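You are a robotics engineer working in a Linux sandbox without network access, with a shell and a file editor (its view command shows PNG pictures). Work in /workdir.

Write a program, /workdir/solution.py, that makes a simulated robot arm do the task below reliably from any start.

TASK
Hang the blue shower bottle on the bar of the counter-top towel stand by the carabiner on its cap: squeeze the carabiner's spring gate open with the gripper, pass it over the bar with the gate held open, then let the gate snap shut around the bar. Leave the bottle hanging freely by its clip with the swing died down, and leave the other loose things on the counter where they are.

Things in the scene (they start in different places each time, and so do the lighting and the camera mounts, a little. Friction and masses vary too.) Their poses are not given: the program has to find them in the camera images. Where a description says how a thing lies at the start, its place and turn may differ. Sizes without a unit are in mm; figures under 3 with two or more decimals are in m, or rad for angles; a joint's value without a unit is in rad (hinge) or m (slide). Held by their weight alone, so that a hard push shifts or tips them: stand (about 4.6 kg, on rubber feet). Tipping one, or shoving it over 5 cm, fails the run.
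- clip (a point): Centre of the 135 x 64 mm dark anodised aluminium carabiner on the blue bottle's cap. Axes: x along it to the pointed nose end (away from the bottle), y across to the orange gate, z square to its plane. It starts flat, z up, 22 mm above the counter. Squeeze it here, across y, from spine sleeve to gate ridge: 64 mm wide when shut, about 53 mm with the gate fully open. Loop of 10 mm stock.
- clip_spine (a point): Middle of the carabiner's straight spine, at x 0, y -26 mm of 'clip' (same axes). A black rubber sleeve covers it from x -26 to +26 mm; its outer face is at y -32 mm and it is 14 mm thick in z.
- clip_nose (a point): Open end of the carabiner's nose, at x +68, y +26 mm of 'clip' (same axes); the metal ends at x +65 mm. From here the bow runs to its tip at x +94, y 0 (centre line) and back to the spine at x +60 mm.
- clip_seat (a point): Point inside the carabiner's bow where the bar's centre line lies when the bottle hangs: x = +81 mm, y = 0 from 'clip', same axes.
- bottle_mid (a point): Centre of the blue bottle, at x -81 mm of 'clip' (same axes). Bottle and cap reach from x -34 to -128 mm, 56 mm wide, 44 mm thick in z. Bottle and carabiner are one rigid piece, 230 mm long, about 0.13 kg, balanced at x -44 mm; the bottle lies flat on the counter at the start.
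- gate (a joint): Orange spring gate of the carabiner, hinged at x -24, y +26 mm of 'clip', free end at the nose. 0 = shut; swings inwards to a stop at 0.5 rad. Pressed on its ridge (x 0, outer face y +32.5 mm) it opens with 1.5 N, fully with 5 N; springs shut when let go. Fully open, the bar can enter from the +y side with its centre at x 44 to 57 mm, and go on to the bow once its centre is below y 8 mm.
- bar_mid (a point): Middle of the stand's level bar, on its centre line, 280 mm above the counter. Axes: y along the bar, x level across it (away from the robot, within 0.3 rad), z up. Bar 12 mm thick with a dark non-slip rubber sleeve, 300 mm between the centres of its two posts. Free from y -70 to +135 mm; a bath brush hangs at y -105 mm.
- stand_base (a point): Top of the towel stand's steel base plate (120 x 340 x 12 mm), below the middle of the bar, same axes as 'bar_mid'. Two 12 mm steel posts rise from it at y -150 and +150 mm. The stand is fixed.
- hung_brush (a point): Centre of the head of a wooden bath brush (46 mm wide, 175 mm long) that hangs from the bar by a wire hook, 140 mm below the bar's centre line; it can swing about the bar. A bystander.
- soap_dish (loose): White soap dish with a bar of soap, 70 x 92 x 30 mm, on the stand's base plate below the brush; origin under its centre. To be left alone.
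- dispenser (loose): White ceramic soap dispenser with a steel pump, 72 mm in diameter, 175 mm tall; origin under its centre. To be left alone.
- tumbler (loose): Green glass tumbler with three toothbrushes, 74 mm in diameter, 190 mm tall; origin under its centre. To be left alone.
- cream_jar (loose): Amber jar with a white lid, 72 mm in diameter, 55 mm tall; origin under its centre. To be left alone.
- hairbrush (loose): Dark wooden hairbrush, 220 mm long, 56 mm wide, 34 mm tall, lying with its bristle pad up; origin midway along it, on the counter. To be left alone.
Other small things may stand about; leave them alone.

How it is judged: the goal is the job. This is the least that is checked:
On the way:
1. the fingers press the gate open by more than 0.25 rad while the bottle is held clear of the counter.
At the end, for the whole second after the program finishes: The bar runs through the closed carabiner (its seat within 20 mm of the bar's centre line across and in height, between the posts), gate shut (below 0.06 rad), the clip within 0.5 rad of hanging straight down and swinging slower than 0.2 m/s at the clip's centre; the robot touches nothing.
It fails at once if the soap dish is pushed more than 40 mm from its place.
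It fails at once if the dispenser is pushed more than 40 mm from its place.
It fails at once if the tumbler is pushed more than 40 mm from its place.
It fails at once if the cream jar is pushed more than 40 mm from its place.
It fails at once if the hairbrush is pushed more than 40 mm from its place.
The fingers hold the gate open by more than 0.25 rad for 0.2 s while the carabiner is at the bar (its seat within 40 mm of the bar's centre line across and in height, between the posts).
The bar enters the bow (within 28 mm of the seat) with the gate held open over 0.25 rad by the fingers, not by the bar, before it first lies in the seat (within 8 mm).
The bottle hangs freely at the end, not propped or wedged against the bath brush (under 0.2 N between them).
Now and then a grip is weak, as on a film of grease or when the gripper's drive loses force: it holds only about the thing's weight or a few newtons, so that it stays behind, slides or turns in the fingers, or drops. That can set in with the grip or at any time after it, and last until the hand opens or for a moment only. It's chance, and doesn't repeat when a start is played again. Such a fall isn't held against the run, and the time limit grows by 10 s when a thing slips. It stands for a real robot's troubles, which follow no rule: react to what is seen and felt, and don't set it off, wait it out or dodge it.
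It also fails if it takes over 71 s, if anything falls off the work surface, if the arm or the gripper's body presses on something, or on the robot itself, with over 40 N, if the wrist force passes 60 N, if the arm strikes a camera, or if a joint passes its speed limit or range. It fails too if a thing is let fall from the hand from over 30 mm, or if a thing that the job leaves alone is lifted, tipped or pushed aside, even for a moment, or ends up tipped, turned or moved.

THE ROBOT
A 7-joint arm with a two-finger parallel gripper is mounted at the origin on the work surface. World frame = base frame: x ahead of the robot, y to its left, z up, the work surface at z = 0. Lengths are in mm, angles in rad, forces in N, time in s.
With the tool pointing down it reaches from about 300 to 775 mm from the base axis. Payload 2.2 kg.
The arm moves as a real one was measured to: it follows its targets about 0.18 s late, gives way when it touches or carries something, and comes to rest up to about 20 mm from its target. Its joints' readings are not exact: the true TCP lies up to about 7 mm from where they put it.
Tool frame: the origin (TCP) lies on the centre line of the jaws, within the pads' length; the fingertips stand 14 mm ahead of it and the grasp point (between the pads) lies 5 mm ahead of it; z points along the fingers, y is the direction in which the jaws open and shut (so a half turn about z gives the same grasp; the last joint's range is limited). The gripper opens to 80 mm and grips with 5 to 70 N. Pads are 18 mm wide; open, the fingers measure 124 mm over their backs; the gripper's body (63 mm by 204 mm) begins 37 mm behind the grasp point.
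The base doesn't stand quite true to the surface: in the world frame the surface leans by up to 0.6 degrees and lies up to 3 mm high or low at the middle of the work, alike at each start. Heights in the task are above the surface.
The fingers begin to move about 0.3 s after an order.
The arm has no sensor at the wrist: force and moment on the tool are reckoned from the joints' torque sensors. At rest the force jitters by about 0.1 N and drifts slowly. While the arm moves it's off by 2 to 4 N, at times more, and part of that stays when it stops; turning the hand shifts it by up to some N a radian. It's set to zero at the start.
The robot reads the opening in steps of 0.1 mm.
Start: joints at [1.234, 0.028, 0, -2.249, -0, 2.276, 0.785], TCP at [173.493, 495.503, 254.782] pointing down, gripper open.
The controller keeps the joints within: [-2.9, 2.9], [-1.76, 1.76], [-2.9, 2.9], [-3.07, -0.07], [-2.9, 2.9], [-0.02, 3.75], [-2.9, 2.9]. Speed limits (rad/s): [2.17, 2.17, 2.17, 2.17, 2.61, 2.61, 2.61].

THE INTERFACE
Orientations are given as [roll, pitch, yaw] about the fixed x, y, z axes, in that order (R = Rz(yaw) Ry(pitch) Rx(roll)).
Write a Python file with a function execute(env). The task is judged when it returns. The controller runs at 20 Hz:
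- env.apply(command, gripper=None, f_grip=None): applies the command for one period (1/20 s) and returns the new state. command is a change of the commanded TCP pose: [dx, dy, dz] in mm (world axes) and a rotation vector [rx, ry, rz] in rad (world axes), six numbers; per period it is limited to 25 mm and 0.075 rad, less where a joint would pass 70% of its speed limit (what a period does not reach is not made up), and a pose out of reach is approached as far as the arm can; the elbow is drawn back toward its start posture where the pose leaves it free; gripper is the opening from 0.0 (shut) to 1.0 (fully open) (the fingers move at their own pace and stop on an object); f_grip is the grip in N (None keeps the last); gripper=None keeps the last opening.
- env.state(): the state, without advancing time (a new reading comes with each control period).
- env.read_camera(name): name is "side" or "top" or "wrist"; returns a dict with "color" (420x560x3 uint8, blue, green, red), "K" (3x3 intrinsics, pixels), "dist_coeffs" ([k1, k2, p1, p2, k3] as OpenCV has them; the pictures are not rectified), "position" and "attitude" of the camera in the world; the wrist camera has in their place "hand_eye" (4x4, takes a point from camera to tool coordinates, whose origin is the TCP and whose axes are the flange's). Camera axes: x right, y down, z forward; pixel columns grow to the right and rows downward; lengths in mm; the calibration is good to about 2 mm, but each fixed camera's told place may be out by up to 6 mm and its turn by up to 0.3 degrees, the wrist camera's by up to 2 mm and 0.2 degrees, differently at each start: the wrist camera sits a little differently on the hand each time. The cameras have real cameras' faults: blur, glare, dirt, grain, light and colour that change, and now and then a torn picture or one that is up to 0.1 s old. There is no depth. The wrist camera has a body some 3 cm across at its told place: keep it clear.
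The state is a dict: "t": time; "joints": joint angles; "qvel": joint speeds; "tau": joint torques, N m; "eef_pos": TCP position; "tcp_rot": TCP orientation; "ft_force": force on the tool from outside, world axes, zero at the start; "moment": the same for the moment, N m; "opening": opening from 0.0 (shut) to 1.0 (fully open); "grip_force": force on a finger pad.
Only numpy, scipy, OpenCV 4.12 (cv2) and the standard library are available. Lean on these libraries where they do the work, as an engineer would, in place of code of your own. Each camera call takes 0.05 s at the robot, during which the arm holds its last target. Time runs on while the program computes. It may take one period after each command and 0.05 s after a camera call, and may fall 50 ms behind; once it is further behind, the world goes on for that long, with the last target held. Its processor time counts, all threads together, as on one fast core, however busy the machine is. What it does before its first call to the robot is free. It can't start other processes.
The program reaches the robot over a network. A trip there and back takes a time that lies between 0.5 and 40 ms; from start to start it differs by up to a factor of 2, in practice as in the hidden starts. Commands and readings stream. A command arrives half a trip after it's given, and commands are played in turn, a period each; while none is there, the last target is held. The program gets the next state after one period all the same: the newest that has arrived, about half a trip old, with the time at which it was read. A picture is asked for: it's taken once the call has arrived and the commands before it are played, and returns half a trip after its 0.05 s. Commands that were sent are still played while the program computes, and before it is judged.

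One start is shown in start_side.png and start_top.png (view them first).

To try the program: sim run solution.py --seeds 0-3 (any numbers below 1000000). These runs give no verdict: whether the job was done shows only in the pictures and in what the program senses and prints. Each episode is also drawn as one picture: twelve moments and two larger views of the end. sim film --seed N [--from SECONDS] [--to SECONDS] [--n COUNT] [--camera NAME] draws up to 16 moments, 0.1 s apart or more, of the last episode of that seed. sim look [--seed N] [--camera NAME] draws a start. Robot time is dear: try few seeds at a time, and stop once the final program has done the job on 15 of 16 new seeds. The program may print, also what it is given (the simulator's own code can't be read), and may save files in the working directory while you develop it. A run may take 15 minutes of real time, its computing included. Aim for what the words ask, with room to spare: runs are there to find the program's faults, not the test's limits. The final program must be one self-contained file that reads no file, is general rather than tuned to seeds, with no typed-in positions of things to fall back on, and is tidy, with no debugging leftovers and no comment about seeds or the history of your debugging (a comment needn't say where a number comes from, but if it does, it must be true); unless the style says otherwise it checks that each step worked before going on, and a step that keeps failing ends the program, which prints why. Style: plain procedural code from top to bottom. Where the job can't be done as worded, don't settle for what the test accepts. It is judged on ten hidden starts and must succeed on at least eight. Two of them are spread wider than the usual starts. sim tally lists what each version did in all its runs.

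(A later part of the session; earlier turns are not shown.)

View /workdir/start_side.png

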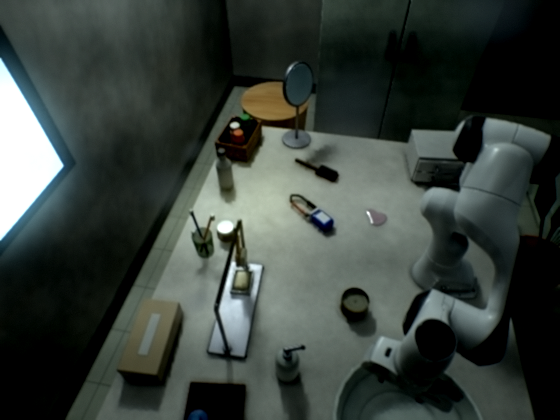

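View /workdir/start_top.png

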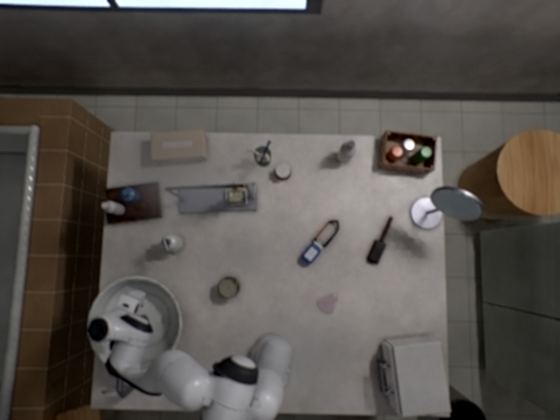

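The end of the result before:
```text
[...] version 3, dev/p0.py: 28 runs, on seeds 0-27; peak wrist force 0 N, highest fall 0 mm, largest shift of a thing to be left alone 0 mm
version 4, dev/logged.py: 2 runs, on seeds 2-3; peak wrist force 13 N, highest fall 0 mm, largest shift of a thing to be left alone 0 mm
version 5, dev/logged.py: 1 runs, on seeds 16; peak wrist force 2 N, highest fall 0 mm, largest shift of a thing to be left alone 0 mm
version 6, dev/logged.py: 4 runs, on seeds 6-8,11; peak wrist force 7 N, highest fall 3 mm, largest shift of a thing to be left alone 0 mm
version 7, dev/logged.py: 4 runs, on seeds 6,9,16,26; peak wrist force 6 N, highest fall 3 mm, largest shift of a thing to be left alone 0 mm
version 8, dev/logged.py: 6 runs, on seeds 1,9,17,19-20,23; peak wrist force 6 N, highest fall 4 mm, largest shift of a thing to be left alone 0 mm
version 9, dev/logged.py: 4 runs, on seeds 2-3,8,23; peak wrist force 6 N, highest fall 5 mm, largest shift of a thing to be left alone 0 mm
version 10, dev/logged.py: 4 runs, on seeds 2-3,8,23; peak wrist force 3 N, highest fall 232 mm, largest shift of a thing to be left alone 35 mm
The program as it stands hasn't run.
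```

```bash
cd /workdir && sed -n 276,460p solution.py
```

```bash
cd /workdir && sed -n 460,630p solution.py; cat dev/wrap_tail.py; cat dev/o.txt
```

View /workdir/pics/film_56_23.png

View /workdir/pics/film_56_8.png

View /workdir/pics/film_56_2.png

View /workdir/pics/film_56_3.png

```text
    pixels = project(view, points)
    step = project(view, points + across) - pixels
    u, v = pixels.T
    fingers = (v > 318) & ((u < 125) | (u > 340))
    seen = (u > 12) & (u < 548) & (v > 12) & (v < 408) & ~fingers
    if not seen.any():
        return local[:0], pixels[:0], step[:0], 0
    local, pixels, step, radii = local[seen], pixels[seen], step[seen], radii[seen]

    pitch = 0.25
    offsets = np.arange(-reach - 10, reach + 10, pitch)
    image = cv2.GaussianBlur(np.sqrt(view["image"].min(2).astype(np.float32)), (0, 0), 1.0)
    profile = sample(image, pixels[:, None] + offsets[:, None] * step[:, None])
    slope = np.roll(profile, -2, 1) - np.roll(profile, 2, 1)
    falls, rises = (-slope, slope) if dark else (abs(slope), abs(slope))
    line = np.arange(len(local))[:, None]
    centres = np.flatnonzero(abs(offsets) <= reach)
    half = np.round(radii / pitch).astype(int)[:, None]
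    slack = np.arange(-5, 6)
    left = np.maximum(maximum_filter1d(falls, len(slack))[line, centres - half], 0)
    right = np.maximum(maximum_filter1d(rises, len(slack))[line, centres + half], 0)
    strength = np.sqrt(left * right)
    centre = centres[strength.argmax(1)][:, None]
    edges = []
    for response, index in ((falls, centre - half), (rises, centre + half)):
        peak = index + slack[response[line, index + slack].argmax(1)][:, None]
        window = np.clip(peak + np.arange(-3, 4), 0, len(offsets) - 1)
        weight = np.maximum(response[line, window], 1e-3) ** 2
        edges.append((weight * offsets[window]).sum(1) / weight.sum(1))
    found = strength.max(1) > 0.25
    pixels = pixels + step * ((edges[0] + edges[1]) / 2)[:, None]
    normals = step / np.linalg.norm(step, axis=1, keepdims=True)
    return local[found], pixels[found], normals[found], len(local)


def fit_rods(views, guess, models, spread, reaches):
    """Refine a pose so that its rods lie on those in the pictures.

    models holds (rod points, whether the rod is dark) pairs; spread is the uncertainty of the
    guess as a shift and a rotation vector. Returns the pose and, for each model and view, the
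    share of the points in the picture that fit.
    """
    def moved(change):
        return guess @ pose(change[:3], Rot.from_rotvec(change[3:]))

    def misses(change, matches):
        frame = moved(change)
        return [((project(view, transform(frame, local)) - pixels) * normals).sum(1)
                for view, local, pixels, normals, _ in matches]

    def residuals(change, matches, scale):
        miss = np.concatenate(misses(change, matches))
        return np.r_[0.5 * miss / (1 + (miss / scale) ** 2) ** 0.4, change / spread]

    change = np.zeros(6)
    for reach in reaches:
        matches = [(view, *find_rod_centres(view, moved(change), model, reach, dark))
                   for model, dark in models for view in views]
        change = least_squares(residuals, change, x_scale=spread, args=(matches, reach / 2),
                               max_nfev=12).x
    shares = [(abs(miss) < 2.5).sum() / max(match[4], 10)
              for miss, match in zip(misses(change, matches), matches)]
    return moved(change), np.reshape(shares, (len(models), len(views)))


def fit_clip(view, guess, gate):
    """The clip's pose in a wrist picture, or None if its outline isn't there."""
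    rods = [(np.multiply(a, (1, gate, 1)), np.multiply(b, (1, gate, 1)), r) for a, b, r in CLIP_RODS]
    spread = np.array([10, 10, 10, 0.02, 0.03, 0.15])
    clip, shares = fit_rods([view], guess, [(rod_points(rods, 3), True)], spread, (14, 6, 3))
    return clip if shares[0, 0] > 0.6 else None


def gate_side(view, clip):
    """+1 if the orange gate is on the clip's +y side, else -1."""
    x, y = np.meshgrid(np.arange(-10, 55, 3.0), np.arange(10, 44, 2.0))
    redness = []
    for sign in (1, -1):
        points = transform(clip, np.dstack([x, sign * y, np.zeros_like(x)]))
        colour = sample(view["image"], project(view, points)).astype(float)
        redness.append(np.mean(colour[..., 2] - colour[..., 0]))
    return 1 if redness[0] > redness[1] else -1


def blueness(view):
    blue, _, red = cv2.split(cv2.blur(view["image"], (3, 3)).astype(np.float32))
    return (blue - red) / (blue + red + 20)


def face_offsets(view, in_hand, gate):
    """Where the held bottle's face is against where its pose in the hand puts it.

    Returns the clip's shift along x and y, its turn, and the face's apparent width, which
    shrinks if the bottle droops; or None if the face isn't there.
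    """
    face, clip, shade = FACES[gate], view["tool"] @ in_hand, gate * blueness(view)

    def edge(start, direction, length):
        """Distance from a point on the face to its edge, along a strip 8 mm wide."""
        steps = np.arange(0, length, 0.1)
        across = np.linspace(-4, 4, 25)[:, None, None] * np.cross(direction, (0, 0, 1))
        points = (*start, face["z"]) + across + steps[:, None] * direction
        profile = sample(shade, project(view, transform(clip, points))).mean(0)
        profile -= np.median(profile[:40])
        return steps[np.argmax(profile > 0.45 * profile.max())] if profile.max() > 0.02 else np.nan

    ends = [edge((-80, y), (1, 0, 0), face["end"] + 92) - 80 for y in (-8, 8)]
    end, skew = np.mean(ends), (ends[0] - ends[1]) / 16
    if np.isnan(end):
        return None
    left, right = [edge((end - 12, 0), (0, sign, 0), 38) for sign in (-1, 1)]
    offsets = np.array([end - face["end"], (right - left) / 2 - skew * (end - 12), skew, left + right])
    return None if np.isnan(offsets).any() else offsets


# ---------------------------------------------------------------- reach and clearance

def link_frames(joints):
    """Frames of the seven links, then of the tool."""
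    frame, frames = np.eye(4), []
    for (a, d, alpha), angle in zip(DH, joints):
        ca, sa, c, s = np.cos(alpha), np.sin(alpha), np.cos(angle), np.sin(angle)
        frame = frame @ [[c, -s, 0, a], [s * ca, c * ca, -sa, -sa * d],
                         [s * sa, c * sa, ca, ca * d], [0, 0, 0, 1]]
        frames.append(frame)
    c = np.sqrt(0.5)
    return frames + [frame @ [[c, c, 0, 0], [-c, c, 0, 0], [0, 0, 1, TCP_OFFSET], [0, 0, 0, 1]]]


def tool_jacobian(frames):
    """In metres and rad."""
    axes = frames[:7, :3, 2]
    return np.hstack([np.cross(axes, frames[7, :3, 3] - frames[:7, :3, 3]) / 1000, axes]).T


def solve_joints(target):
    """Joints for a roughly downward tool pose with the elbow upright; None if out of range."""
    bearing = np.arctan2(target[1, 3], target[0, 3])
    joints = np.array([bearing, 0.4, 0, -2.1, 0, 2.4, wrap(bearing + 0.785 - to_waypoint(target)[3])])
    for _ in range(15):
        frames = np.array(link_frames(joints))
        tool = frames[-1]
        error = np.r_[(target[:3, 3] - tool[:3, 3]) / 1000,
                      Rot.from_matrix(target[:3, :3] @ tool[:3, :3].T).as_rotvec()]
        if np.linalg.norm(error) < 2e-3:
            joints[6] = wrap(joints[6])
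            return joints if np.all((joints > JOINT_MIN) & (joints < JOINT_MAX)) else None
        jacobian = tool_jacobian(frames)
        jacobian[:, 2] = 0
        step = jacobian.T @ np.linalg.solve(jacobian @ jacobian.T + 1e-4 * np.eye(6), error)
        joints += step * min(1, 0.5 / abs(step).max())
    return None


def stand_clearance(joints, stand):
    """Least distance from the hand, the wrist and the forearm to the bar and the posts."""
    rods = [((0, -150, 0), (0, 150, 0), 6)] + [((0, y, 0), (0, y, -270), 6) for y in (-150, 150)]
    points = transform(stand, rod_points(rods, 10)[0])
    frames = link_frames(joints)
    boxes = [(7, (-32, -103, -98), (32, 103, -32), 0),       # gripper body
             (7, (-10, -62, -32), (10, 62, 14), 0),          # fingers
             (7, (40, 15, -80), (81, 15, -80), 20),          # camera
             (7, (-27, 0, -137), (27, 92, -103), 0),         # lug of the last link
             (7, (0, 0, -250), (0, 0, -110), 46),            # wrist
             (5, (0, 0, 0), (88, 0, 0), 50),
             (4, (0, 0, 0), (0, 85, 0), 50),                 # forearm
             (4, (0, 75, -130), (0, 75, 0), 38),
             (4, (0, 0, -400), (0, 0, -200), 62)]
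    gaps = []
    for link, low, high, rounding in boxes:
        local = transform(np.linalg.inv(frames[link]), points)
        gaps.append(np.linalg.norm(local - np.clip(local, low, high), axis=1).min() - rounding)
    return min(gaps) - 6


def grasp_pose(clip, grasp, back=0.0):
    """Tool pose for a grasp (lean, half turns), drawn back along the fingers."""
    lean, half_turns = grasp
    return (clip @ pose((GRASP_X, 0, 0)) @ turn("y", np.pi + lean) @ turn("z", np.pi * half_turns)
            @ pose((0, 0, -5 - back)))


def check_grasp(clip, grasp, stand):
    """Clearance to the stand on the way in to a grasp, and the last joint's angle there."""
    gaps = []
```

```text
    gaps = []
    for back in (300, 170, 100, 50, 0):
        joints = solve_joints(grasp_pose(clip, grasp, back))
        if joints is None:
            return -np.inf, 0.0
        gaps.append(stand_clearance(joints, stand))
    return min(gaps), joints[6]


def choose_grasp(clip, stand):
    """A hanging grasp if one is in reach, else one to move the bottle with; and its last joint."""
    options = []
    for grasp in HANGING_GRASPS + MOVING_GRASPS:
        gap, last_joint = check_grasp(clip, grasp, stand)
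        if gap > STAND_MARGIN:
            return grasp, last_joint
        options.append((gap, grasp, last_joint))
    gap, grasp, last_joint = max(options)
    if gap < 3:
        raise RuntimeError("the bottle lies where the hand can't get at it")
    return grasp, last_joint


def choose_spot(room, clip, grasp, stand):
    """A free place where this grasp can lay the bottle and a hanging grasp can take it.

    Returns the clip's pose there and the last joint's angle.
    """
    x, y, yaw = [a.ravel() for a in np.meshgrid(np.arange(360, 660, 20.0), np.arange(-360, 361, 20.0),
                                                np.arange(0, 2 * np.pi, np.pi / 8))]
    footprint = [(d, 0) for d in (-105, -70, -35, 0, 35, 70)] + [(0, d) for d in (-75, -40, 40, 75)]
    gap = np.full(len(x), 85.0)
    for along, across in footprint:
        rows = np.searchsorted(GRID_X, x + along * np.cos(yaw) - across * np.sin(yaw))
        columns = np.searchsorted(GRID_Y, y + along * np.sin(yaw) + across * np.cos(yaw))
        gap = np.minimum(gap, room[rows, columns])
    turned = abs(wrap(yaw - np.arctan2(clip[1, 0], clip[0, 0])))
    merit = gap - 0.05 * np.hypot(x - clip[0, 3], y - clip[1, 3]) - 4 * turned
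    last_joint = np.arctan2(y, x) + 0.785 - np.pi - yaw
    usable = (abs(wrap(last_joint)) < 2.2) & (abs(wrap(last_joint + np.pi * grasp[1])) < 2.4)
    order = [i for i in np.argsort(-merit) if usable[i] and gap[i] > 45]
    for i in order[:600:4]:
        spot = pose((x[i], y[i], CLIP_HEIGHT)) @ turn("z", yaw[i])
        if check_grasp(spot, HANGING_GRASPS[0], stand)[0] > 2 * STAND_MARGIN:
            clearance, angle = check_grasp(spot, grasp, stand)
            if clearance > 1.5 * STAND_MARGIN:
                return spot, angle
    raise RuntimeError("found no free place to lay the bottle for a better grasp")


# ---------------------------------------------------------------- motion

def start_robot(env):
    state = env.state()
    here = to_waypoint(tcp_pose(state), state["joints"][6])
    return {"env": env, "state": state, "path": [here] * LAG_PERIODS, "force": np.zeros(3),
            "lead": np.zeros(6)}


def jaw_width(robot):
    return 80.0 * robot["state"]["opening"]


def gate_is_squeezed(robot):
    return HELD_WIDTH[0] < jaw_width(robot) < HELD_WIDTH[1]


def still_held(robot, grip):
    """Whether the gate is squeezed open and the bottle has not slid or turned in the fingers."""
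    if grip["face"] is None or not gate_is_squeezed(robot):
        return gate_is_squeezed(robot)
    for _ in range(2):
        offsets = face_offsets(take_view(robot, "wrist"), grip["clip"], grip["gate"])
        if offsets is not None and np.all(abs(offsets - grip["face"]) < FACES[grip["gate"]]["slack"]):
            return True
    return False


def advance(robot, waypoint, gripper=None, trim=True):
    """One period toward a waypoint. Returns how far the TCP is from where it should be by now.

    Friction makes each joint stop short, so the target leads by that much in the direction in
    which the joint has to go; what the arm still lacks is added to the target bit by bit.
    """
    path, here = robot["path"], tcp_pose(robot["state"])
    error = difference(np.mean(path[:3], axis=0), here[:3, 3], Rot.from_matrix(here[:3, :3]))
    step = difference(waypoint, path[-1][:3], waypoint_rotation(path[-1]))
    jacobian = tool_jacobian(np.array(link_frames(robot["state"]["joints"])))
    wanted = np.linalg.pinv(jacobian) @ ((15 * step + trim * error) / METRE)
    lead = METRE * (jacobian @ (FRICTION_LEAD * np.tanh(0.8 * wanted / FRICTION_LEAD)))
    change = 0.5 * (lead - robot["lead"])
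    robot["lead"] += change
    command = step + change + trim * TRIM_GAIN * error
    robot["state"] = robot["env"].apply(command, gripper=gripper, f_grip=GRIP_FORCE)
    robot["force"] += 0.4 * (robot["state"]["ft_force"] - robot["force"])
    robot["path"] = path[1:] + [waypoint]
    return np.linalg.norm(error[:3])


def hold(robot, seconds, gripper=None, trim=True):
    for _ in range(round(seconds / PERIOD)):
        advance(robot, robot["path"][-1], gripper, trim)


def settle(robot, tolerance, seconds=1.5):
    """Wait for the TCP to rest within tolerance of its waypoint; returns the distance left."""
    calm = 0
    for count in range(round(seconds / PERIOD)):
        before = robot["state"]["eef_pos"]
        error = advance(robot, robot["path"][-1])
        slow = np.linalg.norm(robot["state"]["eef_pos"] - before) < 0.3
        calm = calm + 1 if error < tolerance and slow and count >= LAG_PERIODS else 0
        if calm == 2:
            break
    return error


def move(robot, waypoints, speed, turn_rate=1.0, force_limit=25.0, grip=None):
    """Follow straight lines through the waypoints, with rounded corners.

    Stops early and returns "blocked" if the force changes by more than force_limit, or "grip"
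    if the given grip is lost; else returns None.
    """
    points = np.array([robot["path"][-1], *waypoints])
    legs = np.diff(points, axis=0)
    durations = np.maximum(np.linalg.norm(legs[:, :3], axis=1) / speed,
                           np.linalg.norm(legs[:, 3:] * [0.75, 1.0, 1.0], axis=1) / turn_rate)
    times = np.r_[0, np.cumsum(durations + 1e-6)]
    window = np.hanning(13 if speed > 100 else 7)
    margin = PERIOD * (len(window) // 2 - 1)
    ticks = np.arange(PERIOD - margin, times[-1] + margin + PERIOD, PERIOD)
    line = np.column_stack([np.interp(ticks, times, column) for column in points.T])
    force_before = robot["force"].copy()
    for waypoint in convolve1d(line, window / window.sum(), axis=0, mode="nearest"):
        advance(robot, waypoint)
        if np.linalg.norm(robot["force"] - force_before) > force_limit:
            for earlier in robot["path"][-2::-1]:
                advance(robot, earlier, trim=False)
            return "blocked"
        if grip and not gate_is_squeezed(robot):
            hold(robot, 0.6)
            if not still_held(robot, grip):
                return "grip"
    return None


def raised(waypoint, height):
    """The waypoint drawn back along the fingers to a height, if they point down and it is lower."""
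    fingers = waypoint_rotation(waypoint).apply([0, 0, 1])
    if fingers[2] > -0.7 or waypoint[2] >= height:
        return waypoint
    return waypoint + np.r_[fingers * (height - waypoint[2]) / fingers[2], 0, 0, 0]


def route(start, goal, stand):
    """Waypoints from start to goal: up, across on the robot's side of the stand, and down."""
    if np.linalg.norm((raised(start, 200) - raised(goal, 200)) * [1, 1, 0, 150, 150, 150]) < 50:
        return [goal]
    first, last = raised(start, CARRY_HEIGHT), raised(goal, CARRY_HEIGHT)
    shares = np.linspace(0, 1, 11)
    bearing = np.linspace(np.arctan2(first[1], first[0]), np.arctan2(last[1], last[0]), 11)
    radius = np.linspace(np.hypot(*first[:2]), np.hypot(*last[:2]), 11)
    inward = np.clip(radius - max(np.hypot(*stand[:2, 3]) - 130, 400), 0, radius * np.ptp(bearing) / 4)
    radius -= inward * np.sin(np.pi * shares)
    across = np.linspace(first, last, 11)
    across[:, 0], across[:, 1] = radius * np.cos(bearing), radius * np.sin(bearing)
    across[:, 2] = np.linspace(max(first[2], CARRY_HEIGHT), max(last[2], CARRY_HEIGHT), 11)
    lift = []
    for waypoint in across:
        tool = pose(waypoint[:3], waypoint_rotation(waypoint))
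        outline = transform(np.linalg.inv(stand) @ tool, OUTLINE)

# ---- development logging
import pickle as _pk
_LOG={'steps':[],'views':[],'calls':[]}
_now={'ph':''}
def _show(v):
    if isinstance(v,np.ndarray) and v.shape==(4,4): return np.round(np.r_[v[:3,3],Rot.from_matrix(v[:3,:3]).as_euler('xyz')],2).tolist()
    if isinstance(v,dict): return {k:_show(x) for k,x in v.items() if 1}
    if isinstance(v,tuple): return [_show(x) for x in v]
    if isinstance(v,(float,np.floating,np.ndarray)): return np.round(np.float64(v),2).tolist()
    return v
def _wrap(name,quiet=False):
    f=globals()[name]
    def g(*a,**k):
        old=_now['ph']
        if not quiet:_now['ph']=name
        r=f(*a,**k);_now['ph']=old
        t=_now['env'].state()['t'];_LOG['calls'].append((t,name,r))
        if not quiet or (name=='move' and r) or name=='settle' and a[1]<5: print('%.1f'%t,name,_show(r))
        return r
    globals()[name]=g
for _n in('find_stand','find_bottle','fit_rods','survey_bar','choose_grasp','choose_spot','measure_clip','squeeze','still_held','lay_down','thread','seat_and_release','hangs_still','locate_bottle'):_wrap(_n)
_wrap('move',True);_wrap('settle',True)
_adv=advance
def advance(robot,w,*a,**k):
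    due=robot['path'][-4];r=_adv(robot,w,*a,**k);_LOG['steps'].append((_now['ph'],w,due,robot['state']));return r
_tv=take_view
def take_view(robot,name):
    v=_tv(robot,name);v['name']=name;_LOG['views'].append((_now['ph'],robot['env'].state(),v));return v
_ex=execute
def execute(env):
    _now['env']=env
    try:_ex(env)
    finally:
        tag='%.2f'%_LOG['views'][0][2]['frame'][0,3];print('TAG',tag);_pk.dump(_LOG,open('dev/data/log_%s.pkl'%tag,'wb'))
seed 2: ran (28.67 s, 0.68 s of it while the program computed)
  peaks (forces smoothed over 0.04 s; joint_speed as a share of its limit): {'wrist_N': 2.63, 'joint_speed': 0.68}
  printed:
    0.3 find_stand [1.02, [569.89, 197.75, 280.0, 0.0, 0.0, -0.15]]
    0.5 find_bottle [0.74, [621.31, -144.26, 22.0, 0.0, 0.0, -0.92]]
    6.7 fit_rods [[569.31, 197.78, 292.1, 0.01, -0.0, -0.14], [[0.96, 1.0, 1.0], [0.84, 0.74, 0.67]]]
    6.7 survey_bar [569.31, 197.78, 292.1, 0.01, -0.0, -0.14]
    6.7 choose_grasp [[0.2, 0], -1.81]
    10.8 find_bottle [0.88, [617.31, -156.26, 22.0, 0.0, 0.0, -0.92]]
    10.9 fit_rods [[618.95, -159.69, 28.21, 0.0, 0.0, -0.93], 1.0]
    12.6 fit_rods [[619.12, -158.57, 27.84, 0.01, 0.01, -0.93], 0.96]
    12.6 measure_clip [[619.12, -158.57, 27.84, 0.01, 0.01, -0.93], 1]
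    14.2 settle 3.18
    15.8 settle 1.15
    16.8 squeeze {'clip': [3.63, 6.05, 5.88, -3.14, 0.2, -3.12], 'gate': 1, 'lean': 0.2, 'face': [0.0, 0.1, 0.0, 35.8]}
    17.9 still_held True
    21.0 still_held False
    21.0 move grip
    21.0 thread False
    the bottle moved in the grip or didn't go on; laying it down to start again
    24.5 lay_down None
    27.3 find_bottle [0.5, [203.5, 22.15, 22.0, 0.0, 0.0, 2.09]]
    27.3 locate_bottle [203.5, 22.15, 22.0, 0.0, 0.0, 2.09]
    stopped: the bottle lies where the hand can't get at it
    TAG 418.04
seed 3: ran (33.95 s, 0.62 s of it while the program computed)
  peaks (forces smoothed over 0.04 s; joint_speed as a share of its limit): {'wrist_N': 3.13, 'joint_speed': 0.45}
  printed:
    0.3 find_stand [0.99, [555.4, -155.44, 280.0, 0.0, 0.0, 0.15]]
    0.4 find_bottle [0.79, [456.0, 191.0, 22.0, 0.0, 0.0, -1.57]]
    9.2 fit_rods [[551.96, -158.59, 279.17, -0.0, 0.01, 0.15], [[0.95, 1.0, 1.0], [1.0, 0.96, 0.89]]]
    9.2 survey_bar [551.96, -158.59, 279.17, -0.0, 0.01, 0.15]
    9.2 choose_grasp [[0.2, 0], -1.04]
    14.5 find_bottle [0.8, [456.0, 191.0, 22.0, 0.0, 0.0, -1.57]]
    14.5 fit_rods [[460.91, 188.3, 31.35, 0.0, 0.0, -1.49], 0.98]
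    16.2 fit_rods [[460.88, 189.21, 31.1, 0.0, 0.01, -1.49], 0.96]
    16.2 measure_clip [[460.88, 189.21, 31.1, 0.0, 0.01, -1.49], 1]
    17.6 settle 2.01
    19.1 settle 1.17
    20.0 squeeze {'clip': [2.84, 5.82, 5.05, -3.14, 0.2, -3.13], 'gate': 1, 'lean': 0.2, 'face': [0.05, -0.41, -0.01, 36.1]}
    21.1 still_held True
    25.6 still_held False
    25.6 move grip
    25.6 thread False
    the bottle moved in the grip or didn't go on; laying it down to start again
    30.5 lay_down None
    32.6 find_bottle [0.66, [161.0, -70.83, 22.0, 0.0, 0.0, -1.96]]
    32.6 locate_bottle [161.0, -70.83, 22.0, 0.0, 0.0, -1.96]
    stopped: the bottle lies where the hand can't get at it
    TAG 431.07
seed 8: ran (28.92 s, 0.68 s of it while the program computed)
  peaks (forces smoothed over 0.04 s; joint_speed as a share of its limit): {'wrist_N': 3.03, 'joint_speed': 0.49}
  printed:
    0.3 find_stand [0.96, [452.75, 345.24, 280.0, 0.0, 0.0, 0.27]]
    0.4 find_bottle [0.64, [526.69, -147.74, 22.0, 0.0, 0.0, 2.23]]
    7.0 fit_rods [[459.48, 349.98, 293.59, 0.01, -0.01, 0.28], [[0.98, 1.0, 1.0], [0.95, 0.93, 0.81]]]
    7.0 survey_bar [459.48, 349.98, 293.59, 0.01, -0.01, 0.28]
    7.0 choose_grasp [[0.2, 0], 1.95]
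    12.3 find_bottle [0.76, [530.69, -147.74, 22.0, 0.0, 0.0, 2.23]]
    12.4 fit_rods [[528.73, -144.93, 29.4, 0.0, 0.0, 2.27], 1.0]
    14.0 fit_rods [[528.5, -142.63, 28.95, 0.01, 0.01, 2.27], 0.96]
    14.0 measure_clip [[528.5, -142.63, 28.95, 0.01, 0.01, 2.27], 1]
    15.7 settle 3.3
    17.2 settle 0.86
    18.2 squeeze {'clip': [-1.01, 5.31, 3.99, 3.14, 0.2, 3.12], 'gate': 1, 'lean': 0.2, 'face': [0.0, -0.05, 0.0, 36.9]}
    19.2 still_held True
    21.5 still_held False
    21.5 move grip
    21.5 thread False
    the bottle moved in the grip or didn't go on; laying it down to start again
    24.1 lay_down None
    27.5 find_bottle [0.55, [538.15, 124.5, 22.0, 0.0, 0.0, 0.52]]
    27.5 locate_bottle [538.15, 124.5, 22.0, 0.0, 0.0, 0.52]
    stopped: the bottle lies where the hand can't get at it
    TAG 438.50
seed 23: ran (53.7 s, 1.43 s of it while the program computed)
  peaks (forces smoothed over 0.04 s; joint_speed as a share of its limit): {'wrist_N': 3.08, 'joint_speed': 0.57}
  printed:
    0.3 find_stand [0.9, [641.08, 186.99, 280.0, 0.0, 0.0, -0.15]]
    0.5 find_bottle [0.75, [474.15, -244.5, 22.0, 0.0, 0.0, -0.52]]
    7.5 fit_rods [[647.76, 194.36, 291.91, 0.01, -0.01, -0.12], [[1.0, 1.0, 1.0], [0.65, 0.81, 0.48]]]
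    7.5 survey_bar [647.76, 194.36, 291.91, 0.01, -0.01, -0.12]
    7.5 choose_grasp [[0.2, 0], -2.32]
    11.9 find_bottle [0.84, [478.15, -256.5, 22.0, 0.0, 0.0, -0.52]]
    12.0 fit_rods [[481.06, -258.76, 27.26, 0.0, -0.0, -0.47], 1.0]
    13.6 fit_rods [[480.99, -256.74, 28.83, 0.0, -0.0, -0.47], 0.95]
    13.6 measure_clip [[480.99, -256.74, 28.83, 0.0, -0.0, -0.47], 1]
    15.0 settle 2.29
    16.3 settle 1.24
    17.3 squeeze {'clip': [1.49, 6.09, 6.17, -3.14, 0.2, -3.11], 'gate': 1, 'lean': 0.2, 'face': [0.1, 0.1, 0.0, 36.8]}
    18.3 still_held True
    22.3 still_held True
    24.8 settle 1.86
    24.8 still_held False
    25.8 thread False
    the bottle slipped out; looking for it
    29.5 find_bottle [0.55, [393.17, 37.0, 22.0, 0.0, 0.0, -2.75]]
    29.5 locate_bottle [393.17, 37.0, 22.0, 0.0, 0.0, -2.75]
    29.5 choose_grasp [[0.2, 0], 0.79]
    32.0 find_bottle [0.47, [401.76, 63.04, 22.0, 0.0, 0.0, -2.88]]
    32.0 fit_rods [[394.92, 62.07, 24.48, 0.0, -0.0, -2.66], 0.36]
    32.0 measure_clip [None, 1]
    the wrist camera can't make out the clip; looking for it again
    34.4 find_bottle [0.55, [393.17, 37.0, 22.0, 0.0, 0.0, -2.75]]
    34.4 locate_bottle [393.17, 37.0, 22.0, 0.0, 0.0, -2.75]
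    34.4 choose_grasp [[0.2, 0], 0.79]
    37.0 find_bottle [0.46, [401.76, 63.04, 22.0, 0.0, 0.0, -2.88]]
    37.1 fit_rods [[397.75, 63.72, 23.31, 0.0, -0.0, -2.66], 0.35]
    37.1 measure_clip [None, 1]
    the wrist camera can't make out the clip; looking for it again
    39.5 find_bottle [0.55, [393.17, 37.0, 22.0, 0.0, 0.0, -2.75]]
    39.5 locate_bottle [393.17, 37.0, 22.0, 0.0, 0.0, -2.75]
    39.5 choose_grasp [[0.2, 0], 0.79]
    42.1 find_bottle [0.47, [401.76, 63.04, 22.0, 0.0, 0.0, -2.88]]
    42.1 fit_rods [[396.45, 63.45, 23.91, 0.0, -0.0, -2.66], 0.35]
    42.1 measure_clip [None, 1]
    the wrist camera can't make out the clip; looking for it again
    44.6 find_bottle [0.55, [393.17, 37.0, 22.0, 0.0, 0.0, -2.75]]
    44.6 locate_bottle [393.17, 37.0, 22.0, 0.0, 0.0, -2.75]
    44.6 choose_grasp [[0.2, 0], 0.79]
    47.2 find_bottle [0.47, [401.76, 63.04, 22.0, 0.0, 0.0, -2.88]]
    47.2 fit_rods [[397.01, 63.42, 23.6, 0.0, -0.0, -2.66], 0.35]
    47.2 measure_clip [None, 1]
    the wrist camera can't make out the clip; looking for it again
    49.7 find_bottle [0.55, [393.17, 37.0, 22.0, 0.0, 0.0, -2.75]]
    49.7 locate_bottle [393.17, 37.0, 22.0, 0.0, 0.0, -2.75]
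    49.7 choose_grasp [[0.2, 0], 0.79]
    52.3 find_bottle [0.47, [401.76, 63.04, 22.0, 0.0, 0.0, -2.88]]
    52.3 fit_rods [[392.8, 61.13, 25.37, -0.0, -0.0, -2.66], 0.4]
    52.3 measure_clip [None, 1]
    the wrist camera can't make out the clip; looking for it again
    stopped: the bottle is not hung after 6 attempts
    TAG 429.40
seed 2 drawn, picture: /workdir/pics/film_56_2.png
seed 3 drawn, picture: /workdir/pics/film_56_3.png
seed 8 drawn, picture: /workdir/pics/film_56_8.png
seed 23 drawn, picture: /workdir/pics/film_56_23.png
4 run
```

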